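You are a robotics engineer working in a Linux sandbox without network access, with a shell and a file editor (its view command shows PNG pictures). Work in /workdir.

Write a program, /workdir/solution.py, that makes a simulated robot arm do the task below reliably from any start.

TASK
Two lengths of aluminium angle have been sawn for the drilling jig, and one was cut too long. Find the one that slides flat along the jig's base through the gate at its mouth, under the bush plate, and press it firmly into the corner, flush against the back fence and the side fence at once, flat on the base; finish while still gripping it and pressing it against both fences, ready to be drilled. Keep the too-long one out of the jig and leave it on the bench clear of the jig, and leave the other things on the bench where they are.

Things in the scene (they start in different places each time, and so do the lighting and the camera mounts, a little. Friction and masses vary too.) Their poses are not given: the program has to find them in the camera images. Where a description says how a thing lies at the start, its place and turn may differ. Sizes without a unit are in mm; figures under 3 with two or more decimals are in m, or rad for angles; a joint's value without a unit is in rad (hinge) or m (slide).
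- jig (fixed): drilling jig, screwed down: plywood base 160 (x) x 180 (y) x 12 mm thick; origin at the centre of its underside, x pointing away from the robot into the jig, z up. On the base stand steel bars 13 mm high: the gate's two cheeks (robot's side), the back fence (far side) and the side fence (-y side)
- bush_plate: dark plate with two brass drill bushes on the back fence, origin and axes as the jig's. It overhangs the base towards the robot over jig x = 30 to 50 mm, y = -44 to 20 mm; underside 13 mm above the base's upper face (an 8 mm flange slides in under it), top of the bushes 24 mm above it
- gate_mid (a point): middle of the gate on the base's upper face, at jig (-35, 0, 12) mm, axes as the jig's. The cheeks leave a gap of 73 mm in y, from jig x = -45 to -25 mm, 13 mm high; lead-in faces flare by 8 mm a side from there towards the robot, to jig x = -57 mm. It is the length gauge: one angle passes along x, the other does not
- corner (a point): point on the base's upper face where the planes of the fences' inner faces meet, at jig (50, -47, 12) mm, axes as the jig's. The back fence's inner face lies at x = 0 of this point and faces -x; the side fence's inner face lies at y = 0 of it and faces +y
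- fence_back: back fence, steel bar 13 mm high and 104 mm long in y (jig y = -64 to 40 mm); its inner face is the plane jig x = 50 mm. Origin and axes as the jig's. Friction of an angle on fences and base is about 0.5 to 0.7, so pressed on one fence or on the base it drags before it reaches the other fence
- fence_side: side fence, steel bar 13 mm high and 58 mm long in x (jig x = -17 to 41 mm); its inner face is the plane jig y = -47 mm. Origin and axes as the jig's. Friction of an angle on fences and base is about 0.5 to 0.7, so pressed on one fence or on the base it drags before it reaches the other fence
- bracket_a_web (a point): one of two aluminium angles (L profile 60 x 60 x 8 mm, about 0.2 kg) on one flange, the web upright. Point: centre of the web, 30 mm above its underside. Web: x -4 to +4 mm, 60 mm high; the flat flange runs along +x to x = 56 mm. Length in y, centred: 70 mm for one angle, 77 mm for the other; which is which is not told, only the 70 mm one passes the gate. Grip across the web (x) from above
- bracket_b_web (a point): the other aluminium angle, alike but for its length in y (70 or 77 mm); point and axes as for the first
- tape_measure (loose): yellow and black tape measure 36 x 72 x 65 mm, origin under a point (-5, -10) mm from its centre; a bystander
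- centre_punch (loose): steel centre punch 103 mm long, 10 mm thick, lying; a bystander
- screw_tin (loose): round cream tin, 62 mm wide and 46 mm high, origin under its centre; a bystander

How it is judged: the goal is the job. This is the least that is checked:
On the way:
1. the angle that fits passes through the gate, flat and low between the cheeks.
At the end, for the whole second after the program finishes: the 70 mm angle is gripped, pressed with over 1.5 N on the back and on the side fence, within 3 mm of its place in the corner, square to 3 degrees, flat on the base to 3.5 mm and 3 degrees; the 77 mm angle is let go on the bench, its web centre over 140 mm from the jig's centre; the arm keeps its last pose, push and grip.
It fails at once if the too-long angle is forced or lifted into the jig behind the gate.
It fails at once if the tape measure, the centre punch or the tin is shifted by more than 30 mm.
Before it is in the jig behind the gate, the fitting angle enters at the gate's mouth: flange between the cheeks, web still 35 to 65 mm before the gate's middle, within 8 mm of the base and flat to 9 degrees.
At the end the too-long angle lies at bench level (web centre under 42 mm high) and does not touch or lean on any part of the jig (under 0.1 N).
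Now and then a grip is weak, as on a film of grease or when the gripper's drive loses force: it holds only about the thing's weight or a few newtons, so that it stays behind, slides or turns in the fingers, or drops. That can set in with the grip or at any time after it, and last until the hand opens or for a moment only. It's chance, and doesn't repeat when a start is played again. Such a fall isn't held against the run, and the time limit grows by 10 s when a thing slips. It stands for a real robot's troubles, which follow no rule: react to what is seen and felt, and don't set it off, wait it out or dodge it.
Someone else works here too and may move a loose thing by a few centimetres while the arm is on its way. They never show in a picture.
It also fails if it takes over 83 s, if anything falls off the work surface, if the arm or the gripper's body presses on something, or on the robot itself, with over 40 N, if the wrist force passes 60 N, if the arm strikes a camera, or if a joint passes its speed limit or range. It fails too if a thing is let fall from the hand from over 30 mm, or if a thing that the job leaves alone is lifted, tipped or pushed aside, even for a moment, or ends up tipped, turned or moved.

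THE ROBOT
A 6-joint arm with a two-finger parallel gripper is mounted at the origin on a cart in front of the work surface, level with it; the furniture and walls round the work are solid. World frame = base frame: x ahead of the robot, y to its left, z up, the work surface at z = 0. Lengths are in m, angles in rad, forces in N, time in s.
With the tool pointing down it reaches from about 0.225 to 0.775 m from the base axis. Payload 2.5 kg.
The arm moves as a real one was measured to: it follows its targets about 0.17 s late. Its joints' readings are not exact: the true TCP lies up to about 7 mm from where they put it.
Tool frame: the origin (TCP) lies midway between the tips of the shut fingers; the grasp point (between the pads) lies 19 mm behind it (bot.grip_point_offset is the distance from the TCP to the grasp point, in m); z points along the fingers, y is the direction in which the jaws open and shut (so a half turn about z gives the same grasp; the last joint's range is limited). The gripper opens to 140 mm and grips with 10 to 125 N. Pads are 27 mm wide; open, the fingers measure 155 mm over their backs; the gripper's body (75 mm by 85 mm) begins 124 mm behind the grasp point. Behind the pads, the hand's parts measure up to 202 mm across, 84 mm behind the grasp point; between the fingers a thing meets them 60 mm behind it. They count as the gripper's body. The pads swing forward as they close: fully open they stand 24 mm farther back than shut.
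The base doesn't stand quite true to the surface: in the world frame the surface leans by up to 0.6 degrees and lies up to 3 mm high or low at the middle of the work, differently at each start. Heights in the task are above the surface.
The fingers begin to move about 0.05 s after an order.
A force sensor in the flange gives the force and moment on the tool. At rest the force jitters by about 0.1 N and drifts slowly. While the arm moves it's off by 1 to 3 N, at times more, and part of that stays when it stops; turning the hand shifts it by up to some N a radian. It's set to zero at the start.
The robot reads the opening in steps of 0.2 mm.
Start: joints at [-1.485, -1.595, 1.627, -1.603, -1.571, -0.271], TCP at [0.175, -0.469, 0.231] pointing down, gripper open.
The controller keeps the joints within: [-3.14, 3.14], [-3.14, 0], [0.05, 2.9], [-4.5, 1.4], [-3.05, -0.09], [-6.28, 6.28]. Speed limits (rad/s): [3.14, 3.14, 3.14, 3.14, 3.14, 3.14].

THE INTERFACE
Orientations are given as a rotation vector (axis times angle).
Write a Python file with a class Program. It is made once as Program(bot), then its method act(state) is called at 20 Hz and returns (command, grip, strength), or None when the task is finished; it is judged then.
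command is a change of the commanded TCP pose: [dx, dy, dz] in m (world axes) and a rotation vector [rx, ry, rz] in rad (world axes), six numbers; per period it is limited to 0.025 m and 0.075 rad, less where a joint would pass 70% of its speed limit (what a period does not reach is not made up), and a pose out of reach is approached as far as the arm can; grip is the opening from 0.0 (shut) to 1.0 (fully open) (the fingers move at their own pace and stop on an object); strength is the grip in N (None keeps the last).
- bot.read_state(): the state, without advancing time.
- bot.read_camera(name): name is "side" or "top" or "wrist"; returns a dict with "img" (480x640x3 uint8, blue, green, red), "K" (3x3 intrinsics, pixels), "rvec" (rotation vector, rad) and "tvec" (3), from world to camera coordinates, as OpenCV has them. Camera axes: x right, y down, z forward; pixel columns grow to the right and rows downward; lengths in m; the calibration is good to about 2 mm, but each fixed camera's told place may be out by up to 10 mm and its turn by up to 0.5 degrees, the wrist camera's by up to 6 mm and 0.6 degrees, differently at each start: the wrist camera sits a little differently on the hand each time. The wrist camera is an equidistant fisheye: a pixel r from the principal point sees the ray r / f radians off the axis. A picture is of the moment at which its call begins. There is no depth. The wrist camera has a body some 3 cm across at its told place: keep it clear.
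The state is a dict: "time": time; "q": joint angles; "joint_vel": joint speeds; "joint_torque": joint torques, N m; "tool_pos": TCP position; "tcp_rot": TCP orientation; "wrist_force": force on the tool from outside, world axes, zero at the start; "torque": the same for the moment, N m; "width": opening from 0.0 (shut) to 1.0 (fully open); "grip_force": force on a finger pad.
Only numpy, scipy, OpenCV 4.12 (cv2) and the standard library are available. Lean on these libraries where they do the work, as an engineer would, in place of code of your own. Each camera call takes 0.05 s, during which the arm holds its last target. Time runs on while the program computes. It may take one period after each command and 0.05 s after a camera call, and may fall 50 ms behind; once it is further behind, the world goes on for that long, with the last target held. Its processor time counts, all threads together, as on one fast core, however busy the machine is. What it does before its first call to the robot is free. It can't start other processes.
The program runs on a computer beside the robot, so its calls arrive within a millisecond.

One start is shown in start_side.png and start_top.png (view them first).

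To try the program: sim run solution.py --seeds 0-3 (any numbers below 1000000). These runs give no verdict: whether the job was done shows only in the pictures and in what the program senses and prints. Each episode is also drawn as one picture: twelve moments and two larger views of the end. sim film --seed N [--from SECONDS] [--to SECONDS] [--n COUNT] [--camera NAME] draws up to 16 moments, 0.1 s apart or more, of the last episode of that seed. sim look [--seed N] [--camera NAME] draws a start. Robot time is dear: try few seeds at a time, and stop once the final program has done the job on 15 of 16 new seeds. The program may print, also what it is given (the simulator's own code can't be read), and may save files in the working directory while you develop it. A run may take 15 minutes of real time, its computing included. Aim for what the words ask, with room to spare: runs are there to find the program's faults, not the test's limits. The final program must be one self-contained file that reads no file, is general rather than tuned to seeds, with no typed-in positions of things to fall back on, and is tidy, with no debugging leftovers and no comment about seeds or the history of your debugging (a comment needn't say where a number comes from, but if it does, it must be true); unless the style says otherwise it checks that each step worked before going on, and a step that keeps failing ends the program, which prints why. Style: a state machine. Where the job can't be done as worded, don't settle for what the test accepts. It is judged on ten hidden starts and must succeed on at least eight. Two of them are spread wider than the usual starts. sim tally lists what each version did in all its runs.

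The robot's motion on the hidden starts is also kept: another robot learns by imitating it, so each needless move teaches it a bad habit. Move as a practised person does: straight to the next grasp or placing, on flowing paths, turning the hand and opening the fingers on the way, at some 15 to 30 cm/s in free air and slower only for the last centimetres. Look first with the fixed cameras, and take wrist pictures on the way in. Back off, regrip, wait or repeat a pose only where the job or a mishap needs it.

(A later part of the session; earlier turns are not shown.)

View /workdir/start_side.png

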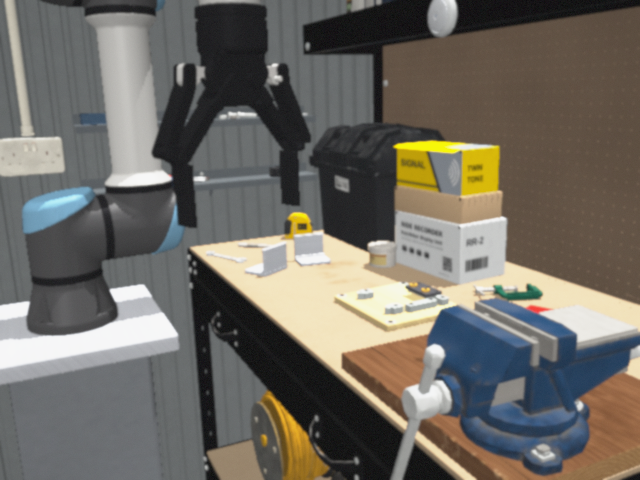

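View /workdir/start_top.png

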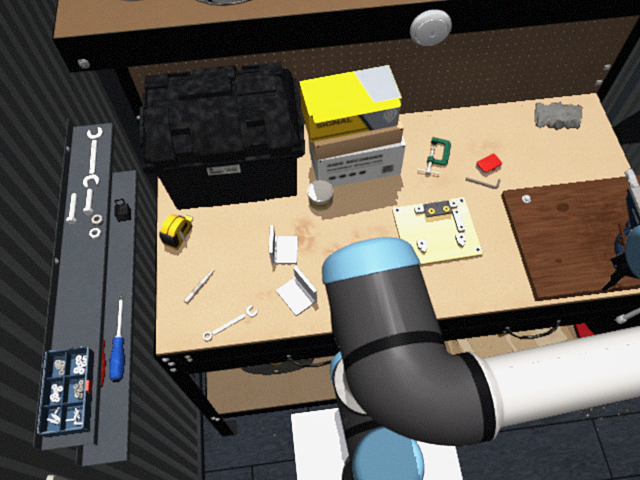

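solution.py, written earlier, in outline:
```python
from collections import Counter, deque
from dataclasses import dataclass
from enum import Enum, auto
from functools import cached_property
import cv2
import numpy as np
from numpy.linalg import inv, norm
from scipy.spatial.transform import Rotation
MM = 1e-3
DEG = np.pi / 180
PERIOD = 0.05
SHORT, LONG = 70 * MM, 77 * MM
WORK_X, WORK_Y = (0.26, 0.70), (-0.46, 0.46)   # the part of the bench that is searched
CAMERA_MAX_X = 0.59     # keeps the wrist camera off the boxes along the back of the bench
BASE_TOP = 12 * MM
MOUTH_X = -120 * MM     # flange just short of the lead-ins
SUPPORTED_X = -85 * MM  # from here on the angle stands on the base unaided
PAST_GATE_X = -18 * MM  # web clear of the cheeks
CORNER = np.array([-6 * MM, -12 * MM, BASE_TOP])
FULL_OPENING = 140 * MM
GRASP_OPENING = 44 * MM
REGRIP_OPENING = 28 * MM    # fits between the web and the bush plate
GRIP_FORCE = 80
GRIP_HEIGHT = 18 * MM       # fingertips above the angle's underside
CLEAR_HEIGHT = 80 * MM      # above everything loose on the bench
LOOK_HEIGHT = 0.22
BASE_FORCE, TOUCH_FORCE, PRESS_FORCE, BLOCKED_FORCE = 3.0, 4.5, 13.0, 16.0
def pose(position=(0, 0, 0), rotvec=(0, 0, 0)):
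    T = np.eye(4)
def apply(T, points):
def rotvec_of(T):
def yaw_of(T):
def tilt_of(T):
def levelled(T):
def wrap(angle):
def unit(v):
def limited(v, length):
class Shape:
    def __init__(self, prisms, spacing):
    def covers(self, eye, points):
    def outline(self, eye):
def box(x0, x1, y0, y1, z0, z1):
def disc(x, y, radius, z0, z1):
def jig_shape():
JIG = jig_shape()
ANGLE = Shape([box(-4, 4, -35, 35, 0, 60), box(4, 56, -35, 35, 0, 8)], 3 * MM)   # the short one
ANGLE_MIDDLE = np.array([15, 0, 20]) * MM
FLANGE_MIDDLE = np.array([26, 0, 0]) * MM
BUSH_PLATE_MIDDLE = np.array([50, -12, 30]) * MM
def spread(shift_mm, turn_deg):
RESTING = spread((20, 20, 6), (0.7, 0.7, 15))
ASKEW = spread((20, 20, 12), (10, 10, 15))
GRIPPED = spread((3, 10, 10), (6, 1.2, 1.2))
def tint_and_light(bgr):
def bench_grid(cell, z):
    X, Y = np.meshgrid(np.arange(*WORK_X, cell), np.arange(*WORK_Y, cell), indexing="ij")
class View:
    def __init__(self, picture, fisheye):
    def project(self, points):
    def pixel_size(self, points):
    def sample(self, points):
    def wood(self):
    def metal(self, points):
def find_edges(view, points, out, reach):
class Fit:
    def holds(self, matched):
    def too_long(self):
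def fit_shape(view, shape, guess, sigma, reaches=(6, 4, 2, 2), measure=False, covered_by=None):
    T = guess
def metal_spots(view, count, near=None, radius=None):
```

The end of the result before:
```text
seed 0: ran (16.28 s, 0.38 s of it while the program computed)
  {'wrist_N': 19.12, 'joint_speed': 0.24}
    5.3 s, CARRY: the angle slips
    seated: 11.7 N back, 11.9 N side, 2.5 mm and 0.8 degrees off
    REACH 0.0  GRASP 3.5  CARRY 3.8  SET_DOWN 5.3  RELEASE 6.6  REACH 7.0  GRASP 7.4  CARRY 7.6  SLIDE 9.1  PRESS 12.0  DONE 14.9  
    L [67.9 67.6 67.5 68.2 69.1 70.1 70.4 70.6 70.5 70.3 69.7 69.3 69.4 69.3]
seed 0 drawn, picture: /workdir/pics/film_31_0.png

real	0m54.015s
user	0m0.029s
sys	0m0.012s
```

View /workdir/pics/film_31_0.png

```bash
cd /workdir; cat > dev/show.py <<'E'
import sys,pickle,numpy as np;sys.path.insert(0,'.')
import solution as S
np.set_printoptions(precision=1,suppress=True,linewidth=200,floatmode='fixed')
log,pics=pickle.load(open(f'data/r{sys.argv[1]}.pkl','rb'));t0,t1=float(sys.argv[2]),float(sys.argv[3]);k=int(sys.argv[4]) if len(sys.argv)>4 else 1
f=lambda v:' '.join('%6.1f'%x for x in v)
for r in log[::k]:
    st=r['st']
    if not t0<=st['time']<=t1: continue
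    H=S.pose(st['tool_pos'],st['tcp_rot']);J=r['jig'] if r['jig'] is not None else np.eye(4)
    s='%5.2f %-8s'%(st['time'],r['state'])+f(st['tool_pos']*1e3)+' %5.0f'%np.degrees(S.yaw_of(H))+' F'+f((st['wrist_force']-r['off'])@J[:3,:3])+' w%5.1f g%3.0f c%3.0f'%(st['width']*140,st['grip_force'],r['cpu']*1e3)
    if r['state'] in('REACH','SEARCH','GRASP','RELEASE'):
        if r['angle'] is not None: s+=' A'+f(r['angle'][:3,3]*1e3)+' %.1f t%.1f'%(np.degrees(S.yaw_of(r['angle'])),np.degrees(S.tilt_of(r['angle'])))
    elif r['held'] is not None:
        D=S.grasp_pose(np.eye(4),r['side'])@r['held'];E=S.inv(J)@H@r['held']
        s+=' H'+f(D[:3,3]*1e3)+f(np.degrees(S.rotvec_of(D)))+' J'+f(E[:3,3]*1e3)+' %.1f'%np.degrees(S.yaw_of(E))
    print(s)
E
python3 dev/show.py 0 0 16 2
```

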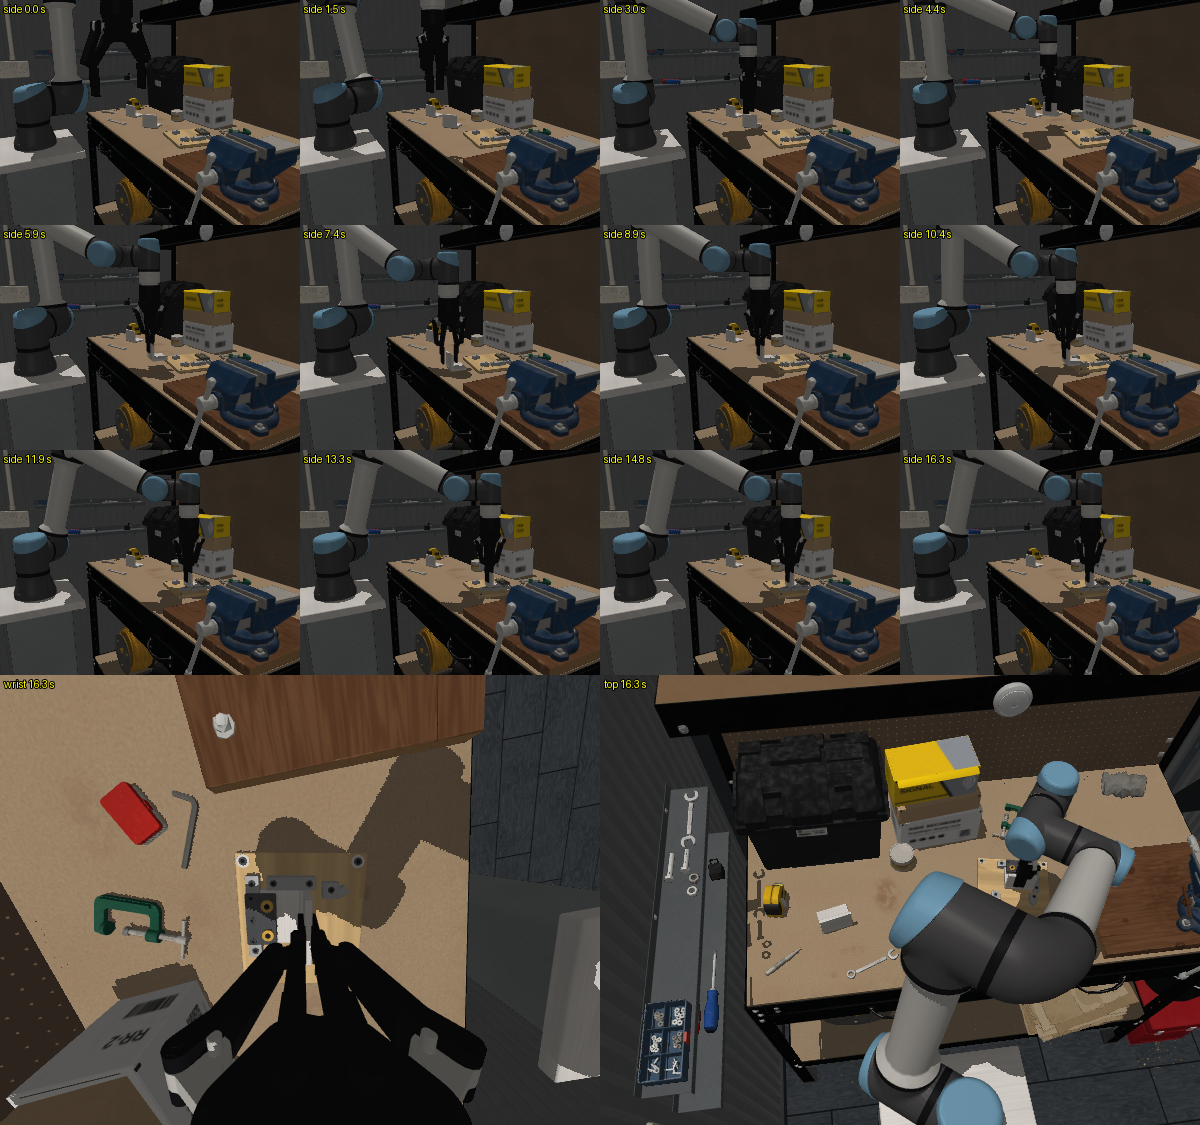

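```text
 0.00 REACH    174.6 -468.5  231.2   -70 F   0.0    0.0    0.0 w140.0 g  0 c432 A 477.1  -10.7    6.0 36.5 t0.1
 0.61 REACH    176.4 -465.8  231.2   -69 F  -0.3   -0.6    0.0 w117.6 g  0 c  1 A 475.6  -13.6    8.3 36.6 t0.1
 0.71 REACH    182.1 -457.3  231.1   -69 F  -0.6   -0.6   -0.0 w 92.7 g  0 c  1 A 475.6  -13.6    8.3 36.6 t0.1
 0.86 REACH    196.5 -435.9  231.3   -67 F   0.9   -0.1    0.1 w 55.2 g  0 c  1 A 474.6  -15.7   10.2 36.2 t0.2
 0.96 REACH    208.8 -417.7  231.2   -67 F  -0.3    0.2   -0.1 w 43.9 g  0 c  1 A 474.6  -15.7   10.2 36.2 t0.2
 1.11 REACH    231.5 -383.8  231.4   -66 F   0.3    1.6    0.1 w 43.9 g  0 c  1 A 474.8  -16.4   10.9 36.6 t0.2
 1.21 REACH    245.6 -362.7  231.3   -65 F   0.3    0.4   -0.1 w 43.9 g  0 c  1 A 474.8  -16.4   10.9 36.6 t0.2
 1.36 REACH    268.8 -327.8  229.6   -64 F  -0.3    1.2   -0.2 w 43.9 g  0 c  1 A 475.9  -15.8   10.5 36.9 t0.3
 1.46 REACH    282.9 -306.9  225.6   -63 F   0.0   -1.0   -0.2 w 43.9 g  0 c  1 A 475.9  -15.8   10.5 36.9 t0.3
 1.61 REACH    306.2 -271.7  215.4   -62 F  -0.1    0.9    0.4 w 43.9 g  0 c  1 A 477.4  -14.1    9.0 36.8 t0.4
 1.71 REACH    320.3 -251.0  207.9   -61 F   0.1   -0.2    0.1 w 43.9 g  0 c  1 A 477.4  -14.1    9.0 36.8 t0.4
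 1.86 REACH    343.6 -215.8  193.8   -60 F   0.3   -0.2   -0.6 w 43.9 g  0 c  1 A 478.4  -13.0    7.5 36.7 t0.4
 1.96 REACH    357.8 -195.1  185.0   -59 F   0.2   -0.7    0.2 w 43.9 g  0 c  1 A 478.4  -13.0    7.5 36.7 t0.4
 2.11 REACH    381.0 -159.8  169.5   -58 F  -0.5    1.2   -0.3 w 43.9 g  0 c  1 A 478.8  -12.7    6.8 36.6 t0.5
 2.21 REACH    395.3 -139.1  160.3   -57 F  -1.4   -0.4    0.3 w 43.9 g  0 c  2 A 478.8  -12.7    6.8 36.6 t0.5
 2.36 REACH    418.6 -103.9  144.3   -56 F   0.0    0.8   -0.8 w 43.9 g  0 c  1 A 479.0  -13.5    7.6 36.7 t0.6
 2.46 REACH    432.7  -83.4  135.1   -56 F   0.3   -0.0   -0.2 w 43.9 g  0 c  1 A 479.0  -13.5    7.6 36.7 t0.6
 2.61 REACH    452.8  -52.9  119.3   -55 F   0.3    0.4   -0.2 w 43.9 g  0 c  1 A 478.9  -14.5    9.4 36.5 t0.7
 2.71 REACH    462.7  -38.6  110.6   -54 F   0.0    0.7   -0.2 w 43.9 g  0 c  1 A 478.9  -14.5    9.4 36.5 t0.7
 2.86 REACH    472.4  -24.0   96.2   -54 F  -0.4    0.2    0.9 w 43.9 g  0 c  2 A 479.0  -14.9   10.9 36.4 t0.7
 2.96 REACH    476.4  -19.2   82.3   -54 F   0.0    0.4    0.7 w 43.9 g  0 c  1 A 479.0  -14.9   10.9 36.4 t0.7
 3.11 REACH    478.2  -15.9   60.1   -54 F   0.2    0.8   -0.1 w 43.9 g  0 c  1 A 478.7  -14.8   10.2 36.5 t0.8
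 3.21 REACH    478.8  -15.2   49.0   -54 F  -0.2   -0.4   -0.2 w 43.9 g  0 c  1 A 478.7  -14.8   10.2 36.5 t0.8
 3.36 REACH    478.6  -14.8   36.9   -53 F  -0.3   -0.6   -0.2 w 43.9 g  0 c  1 A 478.4  -14.9   10.1 36.6 t0.7
 3.46 REACH    478.5  -14.9   32.5   -53 F  -0.3    0.2    0.5 w 43.9 g  0 c  1 A 478.4  -14.9   10.1 36.6 t0.7
 3.61 GRASP    478.4  -14.9   29.2   -53 F  -0.4   -0.0   -0.2 w 43.9 g  0 c  1 A 478.4  -15.0   10.1 36.6 t0.8
 3.71 GRASP    478.4  -14.9   28.5   -53 F  -0.1   -0.2   -0.1 w 21.7 g  0 c  0 A 478.4  -15.0   10.1 36.6 t0.8
 3.81 CARRY    478.7  -15.1   28.6   -53 F  -1.0   -0.4    4.4 w  5.6 g 80 c 11 H   0.2    0.6   -2.3  -0.4   -1.1    0.1 J-105.2  202.6   -2.6 47.4
 3.96 CARRY    478.3  -14.9   29.3   -53 F  -0.1   -0.0   -4.8 w  5.6 g 79 c  1 H   0.2    0.6   -2.3  -0.4   -1.1    0.1 J-105.7  202.7   -1.9 47.4
 4.06 CARRY    478.0  -14.9   36.1   -53 F   0.4    0.1   -2.6 w  5.6 g 79 c 19 H   0.0    0.7   -2.8  -0.7   -0.9    0.0 J-106.2  202.6    4.4 47.4
 4.21 CARRY    478.1  -14.9   53.6   -53 F   0.1    0.2   -0.8 w  5.6 g 79 c  1 H   0.0    0.7   -2.8  -0.7   -0.9    0.0 J-106.1  202.6   21.9 47.4
 4.31 CARRY    478.2  -16.4   70.5   -54 F  -0.1    0.9    0.4 w  5.6 g 79 c 19 H   0.0    0.7   -2.8  -0.6   -0.9    0.0 J-105.7  201.2   38.8 47.0
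 4.46 CARRY    475.8  -25.4   89.3   -56 F   0.3    1.8   -0.3 w  5.6 g 79 c  1 H   0.0    0.7   -2.8  -0.6   -0.9    0.0 J-106.4  191.9   57.6 44.7
 4.56 CARRY    471.5  -42.3   99.5   -60 F   0.6    0.4   -0.0 w  5.6 g 79 c 18 H   0.0    0.7   -2.9  -0.8   -1.0    0.0 J-107.4  174.5   67.7 40.4
 4.71 CARRY    463.8  -71.3  108.0   -68 F   0.2    0.1    0.5 w  5.6 g 79 c  1 H   0.0    0.7   -2.9  -0.8   -1.0    0.0 J-109.5  144.5   76.3 33.3
 4.81 CARRY    457.2  -96.6  111.1   -74 F   0.5   -1.2   -0.1 w  5.6 g 79 c 20 H  -0.0    0.7   -2.8  -0.7   -0.8    0.0 J-112.2  118.3   79.2 27.2
 4.96 CARRY    447.5 -133.0  113.0   -82 F   0.6    0.9    0.1 w  5.6 g 79 c  1 H  -0.0    0.7   -2.8  -0.7   -0.8    0.0 J-114.9   80.8   81.1 18.6
 5.06 CARRY    441.3 -157.3  113.4   -88 F   0.4   -1.4   -0.5 w  5.6 g 79 c 15 H   0.0    0.6   -2.8  -0.7   -0.8    0.1 J-116.8   55.9   81.0 12.9
 5.21 CARRY    434.5 -183.5  110.5   -94 F   0.8   -0.2    0.8 w  5.6 g 79 c  1 H   0.0    0.6   -2.8  -0.7   -0.8    0.1 J-118.5   28.9   78.0 6.7
 5.36 SET_DOWN 430.1 -200.4   99.2   -98 F   0.4    0.5   -0.9 w  5.1 g 81 c  1 H  -0.2    0.7   -2.9  -0.7   -0.6    0.1 J-119.9   11.5   66.7 2.8
 5.51 SET_DOWN 420.9 -207.7   91.5   -99 F   0.7   -0.3   -0.4 w  5.1 g 81 c  1 H  -0.3    0.9   -6.8   0.1   -0.4    0.0 J-127.6    2.8   55.1 1.5
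 5.66 SET_DOWN 404.2 -208.4   89.6  -100 F  -0.6    0.3    0.7 w  5.1 g 81 c  1 H  -0.3    0.9   -6.7   0.1   -0.4    0.0 J-143.8   -1.0   53.3 1.2
 5.81 SET_DOWN 391.7 -207.4   82.1  -100 F  -1.5    0.9    0.4 w  5.1 g 81 c  1 H  -0.0    0.5   -5.9  -0.5   -0.8    0.2 J-156.0   -2.7   46.6 1.3
 5.96 SET_DOWN 386.2 -206.5   62.8  -100 F  -1.3    0.6   -1.0 w  5.1 g 81 c  1 H  -0.3    0.8   -6.6   0.2   -0.5    0.0 J-161.9   -2.6   26.6 1.2
 6.11 SET_DOWN 384.6 -206.3   46.9  -100 F  -1.0    0.3   -0.9 w  5.1 g 81 c  1 H  -0.3    0.9   -6.7   0.1   -0.5   -0.0 J-163.5   -2.5   10.6 1.1
 6.26 SET_DOWN 384.4 -206.4   40.5  -100 F  -1.1    0.0   -0.5 w  5.1 g 81 c  1 H  -0.3    0.8   -6.6   0.1   -0.5    0.0 J-163.7   -2.8    4.3 1.2
 6.41 SET_DOWN 384.3 -206.4   37.5  -100 F  -0.8    0.3   -0.2 w  5.1 g 81 c  1 H  -0.3    0.9   -6.7   0.1   -0.6    0.0 J-163.7   -2.7    1.2 1.2
 6.56 SET_DOWN 384.3 -206.4   35.1  -100 F  -1.1   -0.3   -0.4 w  5.1 g 81 c  1 H  -0.3    0.8   -6.5   0.1   -0.5    0.1 J-163.7   -2.8   -1.1 1.2
 6.71 RELEASE  384.3 -206.4   32.8  -100 F  -1.0    0.4   -0.5 w  5.1 g 81 c  1 A 384.2 -205.6    9.8 -9.5 t0.5
 6.81 RELEASE  384.2 -206.3   32.5  -100 F  -0.7    0.1   -0.3 w  5.1 g 81 c  1 A 384.2 -205.6    9.8 -9.5 t0.5
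 6.91 RELEASE  384.4 -206.4   32.8  -100 F  -1.2    0.5    2.3 w 27.5 g  0 c  1 A 384.2 -205.6    9.8 -9.5 t0.5
 7.01 REACH    384.4 -206.5   32.9  -100 F   0.1   -0.1    0.7 w 43.9 g  0 c 22 A 384.0 -205.9    7.4 -9.2 t1.1
 7.16 REACH    384.4 -206.5   32.2  -100 F   0.3    0.3    1.6 w 43.9 g  0 c  1 A 384.0 -205.9    7.4 -9.2 t1.1
 7.26 REACH    384.2 -206.1   29.1   -99 F   0.0   -0.0    0.2 w 43.9 g  0 c 16 A 384.0 -205.8    7.4 -9.2 t1.1
 7.41 GRASP    384.0 -205.9   26.5   -99 F  -0.0   -0.3    0.6 w 43.9 g  0 c  1 A 384.0 -205.8    7.4 -9.2 t1.1
 7.51 GRASP    384.0 -205.8   25.8   -99 F   0.1    0.1    0.2 w 21.7 g  0 c  1 A 384.0 -205.8    7.4 -9.2 t1.1
 7.61 CARRY    384.2 -206.1   25.8   -99 F  -0.9    0.2    4.6 w  5.6 g 80 c 11 H   0.1    0.3   -0.9  -0.2   -1.0    0.1 J-162.3   -2.4   -5.4 1.6
 7.76 CARRY    383.8 -205.7   26.6   -99 F   0.1    0.5   -5.1 w  5.6 g 79 c  1 H   0.1    0.3   -0.9  -0.2   -1.0    0.1 J-162.7   -2.1   -4.6 1.6
 7.86 CARRY    383.7 -205.5   33.4   -99 F   0.5   -0.1   -2.7 w  5.6 g 79 c 13 H  -0.1    0.3   -1.1  -0.4   -0.8    0.1 J-163.3   -2.0    2.1 1.6
 8.01 CARRY    383.8 -205.6   50.8   -99 F  -0.7   -0.2   -0.8 w  5.6 g 79 c  1 H  -0.1    0.3   -1.1  -0.4   -0.8    0.1 J-163.2   -2.1   19.5 1.6
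 8.11 CARRY    385.5 -206.1   67.3   -99 F  -0.4   -0.1    1.3 w  5.6 g 79 c 13 H  -0.1    0.3   -1.2  -0.3   -0.8    0.0 J-161.8   -2.3   35.9 1.4
 8.26 CARRY    394.3 -207.3   84.5  -100 F   0.0    0.1   -0.0 w  5.6 g 79 c  1 H  -0.1    0.3   -1.2  -0.3   -0.8    0.0 J-152.9   -1.8   53.1 0.9
 8.36 CARRY    406.6 -209.2   91.4  -100 F   1.1   -0.7    0.2 w  5.6 g 79 c 14 H  -0.1    0.4   -1.3  -0.5   -0.7    0.1 J-141.0   -1.3   60.3 0.6
 8.51 CARRY    419.0 -210.8   91.1  -101 F   0.1    0.8    0.9 w  5.6 g 79 c  1 H  -0.1    0.4   -1.3  -0.5   -0.7    0.1 J-128.6   -0.7   60.0 0.3
 8.61 CARRY    423.8 -211.3   81.1  -101 F   0.1   -0.5   -1.2 w  5.6 g 79 c 16 H  -0.1    0.3   -1.3  -0.5   -0.7    0.1 J-123.7   -0.3   50.1 0.1
 8.76 CARRY    426.6 -211.6   66.0  -101 F   0.8    0.5   -0.1 w  5.6 g 79 c  1 H  -0.1    0.3   -1.3  -0.5   -0.7    0.1 J-120.9   -0.0   35.1 0.0
 8.86 CARRY    427.1 -211.6   56.9  -101 F  -0.3   -0.1   -1.8 w  5.6 g 79 c 14 H  -0.1    0.4   -1.4  -0.4   -0.8    0.1 J-120.2    0.2   25.9 -0.1
 9.01 CARRY    427.2 -211.6   49.3  -101 F  -0.2   -0.1   -0.4 w  5.6 g 79 c  1 H  -0.1    0.4   -1.4  -0.4   -0.8    0.1 J-120.1    0.2   18.3 -0.0
 9.11 SLIDE    427.1 -211.6   46.6  -101 F  -0.5   -0.3   -1.0 w  5.6 g 79 c 14 H  -0.1    0.3   -1.3  -0.5   -0.8    0.1 J-120.0    0.2   15.4 0.0
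 9.26 SLIDE    427.4 -211.7   45.1  -101 F  -0.7   -0.1   -0.4 w  5.6 g 79 c  1 H  -0.1    0.3   -1.3  -0.5   -0.8    0.1 J-119.6    0.2   13.9 0.0
 9.36 SLIDE    429.0 -212.1   44.4  -101 F  -0.2    0.4   -0.9 w  5.6 g 79 c 13 H  -0.1    0.3   -1.4  -0.4   -0.9    0.1 J-118.0    0.1   13.3 0.0
 9.51 SLIDE    431.6 -212.6   43.6  -101 F  -0.4    0.1   -1.1 w  5.6 g 79 c  1 H  -0.1    0.3   -1.4  -0.4   -0.9    0.1 J-115.4    0.1   12.4 0.0
 9.61 SLIDE    433.7 -213.0   42.9  -101 F  -0.0   -0.2   -0.5 w  5.6 g 79 c 14 H  -0.1    0.3   -1.4  -0.4   -0.8    0.1 J-113.4    0.0   12.0 0.0
 9.76 SLIDE    436.5 -213.5   42.0  -101 F  -0.4   -0.3   -0.7 w  5.6 g 79 c  1 H  -0.1    0.3   -1.4  -0.4   -0.8    0.1 J-110.6    0.0   11.1 0.0
 9.86 SLIDE    438.6 -213.8   41.4  -101 F  -0.9   -0.1   -0.8 w  5.6 g 79 c 13 H  -0.1    0.3   -1.3  -0.4   -0.8    0.1 J-108.4    0.1   10.5 0.0
10.01 SLIDE    441.4 -214.3   40.5  -101 F  -0.8   -0.1   -0.9 w  5.6 g 79 c  1 H  -0.1    0.3   -1.3  -0.4   -0.8    0.1 J-105.6    0.1    9.7 0.0
10.11 SLIDE    443.5 -214.7   39.9  -101 F  -0.7    0.2   -0.5 w  5.6 g 79 c 14 H  -0.1    0.3   -1.3  -0.5   -0.8    0.1 J-103.5    0.0    9.2 0.0
10.26 SLIDE    446.3 -215.2   39.0  -101 F  -0.9    0.0   -0.9 w  5.6 g 79 c  1 H  -0.1    0.3   -1.3  -0.5   -0.8    0.1 J-100.7    0.1    8.3 0.0
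10.36 SLIDE    448.5 -215.7   38.4  -101 F  -1.1   -0.4    2.1 w  5.6 g 79 c 14 H   0.0    0.3   -1.3  -0.4   -0.9    0.1 J -98.2    0.1    7.6 -0.1
10.51 SLIDE    452.4 -216.6   38.1  -101 F  -2.8   -0.0    4.4 w  5.6 g 80 c  1 H   0.0    0.3   -1.3  -0.4   -0.9    0.1 J -94.2   -0.0    7.3 -0.1
10.61 SLIDE    459.3 -217.8   38.3  -101 F  -0.9   -0.5    1.3 w  5.6 g 79 c 14 H   0.1    0.3   -1.3  -0.4   -1.0    0.1 J -87.0   -0.2    7.6 0.0
10.76 SLIDE    469.8 -219.8   38.4  -101 F  -2.2   -0.6    2.3 w  5.6 g 79 c  1 H   0.1    0.3   -1.3  -0.4   -1.0    0.1 J -76.3   -0.2    7.7 0.0
10.86 SLIDE    478.2 -221.4   38.4  -101 F  -1.2   -0.3    1.7 w  5.6 g 79 c 13 H   0.1    0.5   -1.7  -0.4   -1.0    0.1 J -67.9   -0.1    7.7 0.1
11.01 SLIDE    489.4 -223.4   38.4  -101 F  -2.0   -0.1    2.9 w  5.6 g 80 c  1 H   0.1    0.5   -1.7  -0.4   -1.0    0.1 J -56.5   -0.0    7.7 0.1
11.11 SLIDE    497.9 -225.1   38.5  -101 F  -1.6   -0.5    2.6 w  5.6 g 80 c 13 H   0.1    0.5   -1.5  -0.3   -1.0    0.0 J -47.8   -0.0    8.2 -0.0
11.26 SLIDE    509.1 -227.2   38.5  -101 F  -2.5   -0.6    4.1 w  5.6 g 80 c  1 H   0.1    0.5   -1.5  -0.3   -1.0    0.0 J -36.4   -0.0    8.2 -0.0
11.36 SLIDE    517.0 -228.8   38.5  -101 F  -1.7   -0.2    3.8 w  5.6 g 80 c 15 H   0.2    0.4   -1.4  -0.4   -1.1    0.1 J -28.3   -0.2    8.7 -0.1
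11.51 SLIDE    525.2 -230.3   38.5  -101 F  -1.9    0.1    4.2 w  5.6 g 80 c  1 H   0.2    0.4   -1.4  -0.4   -1.1    0.1 J -20.0   -0.2    8.7 -0.0
11.61 SLIDE    529.1 -232.1   38.6  -101 F  -2.0    0.7    4.9 w  5.6 g 80 c 15 H   0.2    0.4   -1.4  -0.4   -1.1    0.1 J -15.9   -1.2    9.1 -0.0
11.76 SLIDE    531.9 -235.9   38.6  -101 F  -1.4    1.3    4.8 w  5.6 g 80 c  1 H   0.2    0.4   -1.4  -0.4   -1.1    0.1 J -12.3   -4.5    9.0 -0.0
11.86 SLIDE    533.0 -238.5   38.6  -101 F  -1.1    1.3    4.3 w  5.6 g 80 c 13 H   0.2    0.4   -1.5  -0.4   -1.2    0.1 J -10.7   -6.7    9.4 0.0
12.01 PRESS    533.9 -240.5   38.6  -101 F  -0.9    0.9    3.2 w  5.6 g 80 c  1 H   0.2    0.4   -1.5  -0.4   -1.2    0.1 J  -9.5   -8.6    9.4 0.0
12.11 PRESS    534.3 -241.4   38.6  -101 F  -0.7    1.2    3.6 w  5.6 g 80 c 12 H   0.2    0.7   -1.7  -0.2   -1.1    0.1 J  -9.0   -9.0    9.1 -0.0
12.26 PRESS    534.5 -242.1   38.6  -101 F  -0.5    1.6    3.0 w  5.6 g 80 c  1 H   0.2    0.7   -1.7  -0.2   -1.1    0.1 J  -8.7   -9.7    9.1 -0.0
12.36 PRESS    534.4 -242.6   38.6  -101 F  -0.3    1.4    2.5 w  5.6 g 80 c 19 H   0.2    0.8   -1.9  -0.2   -1.1   -0.0 J  -8.6  -10.0    8.9 -0.2
12.51 PRESS    534.3 -243.2   38.6  -101 F  -0.3    1.8    2.6 w  5.6 g 80 c  1 H   0.2    0.8   -1.9  -0.2   -1.1   -0.0 J  -8.6  -10.6    8.9 -0.2
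12.61 PRESS    534.3 -243.6   38.6  -101 F  -0.6    2.7    3.6 w  5.6 g 80 c 18 H   0.2    0.8   -1.9  -0.3   -1.1   -0.0 J  -8.6  -11.0    8.8 -0.2
12.76 PRESS    534.3 -243.7   38.6  -101 F  -1.4    6.0    5.8 w  5.6 g 80 c  1 H   0.2    0.8   -1.9  -0.3   -1.1   -0.0 J  -8.5  -11.1    8.8 -0.1
12.86 PRESS    534.3 -243.7   38.7  -101 F  -4.0    7.8    7.8 w  5.6 g 80 c 19 H   0.1    0.9   -2.1  -0.3   -1.0   -0.1 J  -8.6  -10.9    8.6 -0.1
13.01 PRESS    534.7 -243.7   38.7  -101 F  -3.9    7.8    7.9 w  5.6 g 80 c  1 H   0.1    0.9   -2.1  -0.3   -1.0   -0.1 J  -8.2  -10.8    8.6 -0.1
13.11 PRESS    535.1 -243.8   38.7  -101 F  -3.5    7.3    6.3 w  5.6 g 80 c 20 H   0.2    0.9   -2.1  -0.3   -1.2   -0.2 J  -7.8  -10.8    8.6 -0.2
13.26 PRESS    535.6 -243.8   38.7  -101 F  -3.0    5.8    5.0 w  5.6 g 80 c  1 H   0.2    0.9   -2.1  -0.3   -1.2   -0.2 J  -7.2  -10.8    8.6 -0.2
13.36 PRESS    536.0 -243.9   38.7  -101 F  -3.0    5.2    4.3 w  5.6 g 80 c 19 H   0.2    0.6   -1.8  -0.4   -1.1   -0.1 J  -6.9  -11.1    9.1 -0.0
13.51 PRESS    536.5 -244.0   38.8  -101 F  -2.8    4.6    3.8 w  5.6 g 80 c  1 H   0.2    0.6   -1.8  -0.4   -1.1   -0.1 J  -6.4  -11.1    9.2 0.0
13.61 PRESS    536.9 -244.0   38.8  -100 F  -4.2    4.8    5.2 w  5.6 g 80 c 18 H   0.2    0.6   -1.8  -0.4   -1.1   -0.2 J  -6.0  -11.1    9.2 -0.1
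13.76 PRESS    537.1 -244.1   38.8  -101 F  -9.3    5.3    9.1 w  5.6 g 80 c  1 H   0.2    0.6   -1.8  -0.4   -1.1   -0.2 J  -5.8  -11.1    9.3 -0.1
13.86 PRESS    537.2 -244.1   38.9  -100 F -12.6    5.8   11.5 w  5.6 g 81 c 19 H   0.0    0.8   -2.0  -0.4   -1.0   -0.2 J  -6.0  -11.0    9.0 -0.1
14.01 PRESS    537.2 -244.2   38.9  -100 F -14.5    7.7   12.8 w  5.8 g 81 c  1 H   0.0    0.8   -2.0  -0.4   -1.0   -0.2 J  -6.0  -11.1    9.1 -0.1
14.11 PRESS    537.2 -244.3   39.0  -100 F -14.2    8.8   12.0 w  5.8 g 81 c 19 H  -0.0    0.8   -2.0  -0.4   -1.0   -0.2 J  -6.0  -11.0    9.1 -0.1
14.26 PRESS    537.2 -244.4   39.1  -100 F -13.0    9.4   10.1 w  5.6 g 80 c  1 H  -0.0    0.8   -2.0  -0.4   -1.0   -0.2 J  -6.0  -11.0    9.2 -0.1
14.36 PRESS    537.2 -244.5   39.1  -100 F -11.9    9.8    8.6 w  5.6 g 80 c 19 H   0.0    0.9   -1.9  -0.2   -1.0   -0.3 J  -6.0  -11.0    9.3 -0.0
14.51 PRESS    537.2 -244.6   39.2  -100 F -11.1   10.8    7.8 w  5.6 g 80 c  1 H   0.0    0.9   -1.9  -0.2   -1.0   -0.3 J  -5.9  -11.1    9.4 -0.0
14.61 PRESS    537.2 -244.6   39.2  -100 F -11.1   10.9    7.5 w  5.6 g 80 c 19 H  -0.0    0.8   -1.7  -0.2   -1.0   -0.3 J  -6.0  -11.2    9.8 -0.0
14.76 PRESS    537.2 -244.6   39.3  -100 F -11.3   11.6    7.3 w  5.6 g 80 c  1 H  -0.0    0.8   -1.7  -0.2   -1.0   -0.3 J  -6.0  -11.2    9.8 0.0
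14.86 DONE     537.2 -244.7   39.3  -100 F -11.9   11.9    7.5 w  5.6 g 80 c 16 H  -0.0    0.8   -1.8  -0.2   -1.0   -0.3 J  -6.0  -11.1    9.6 0.0
```

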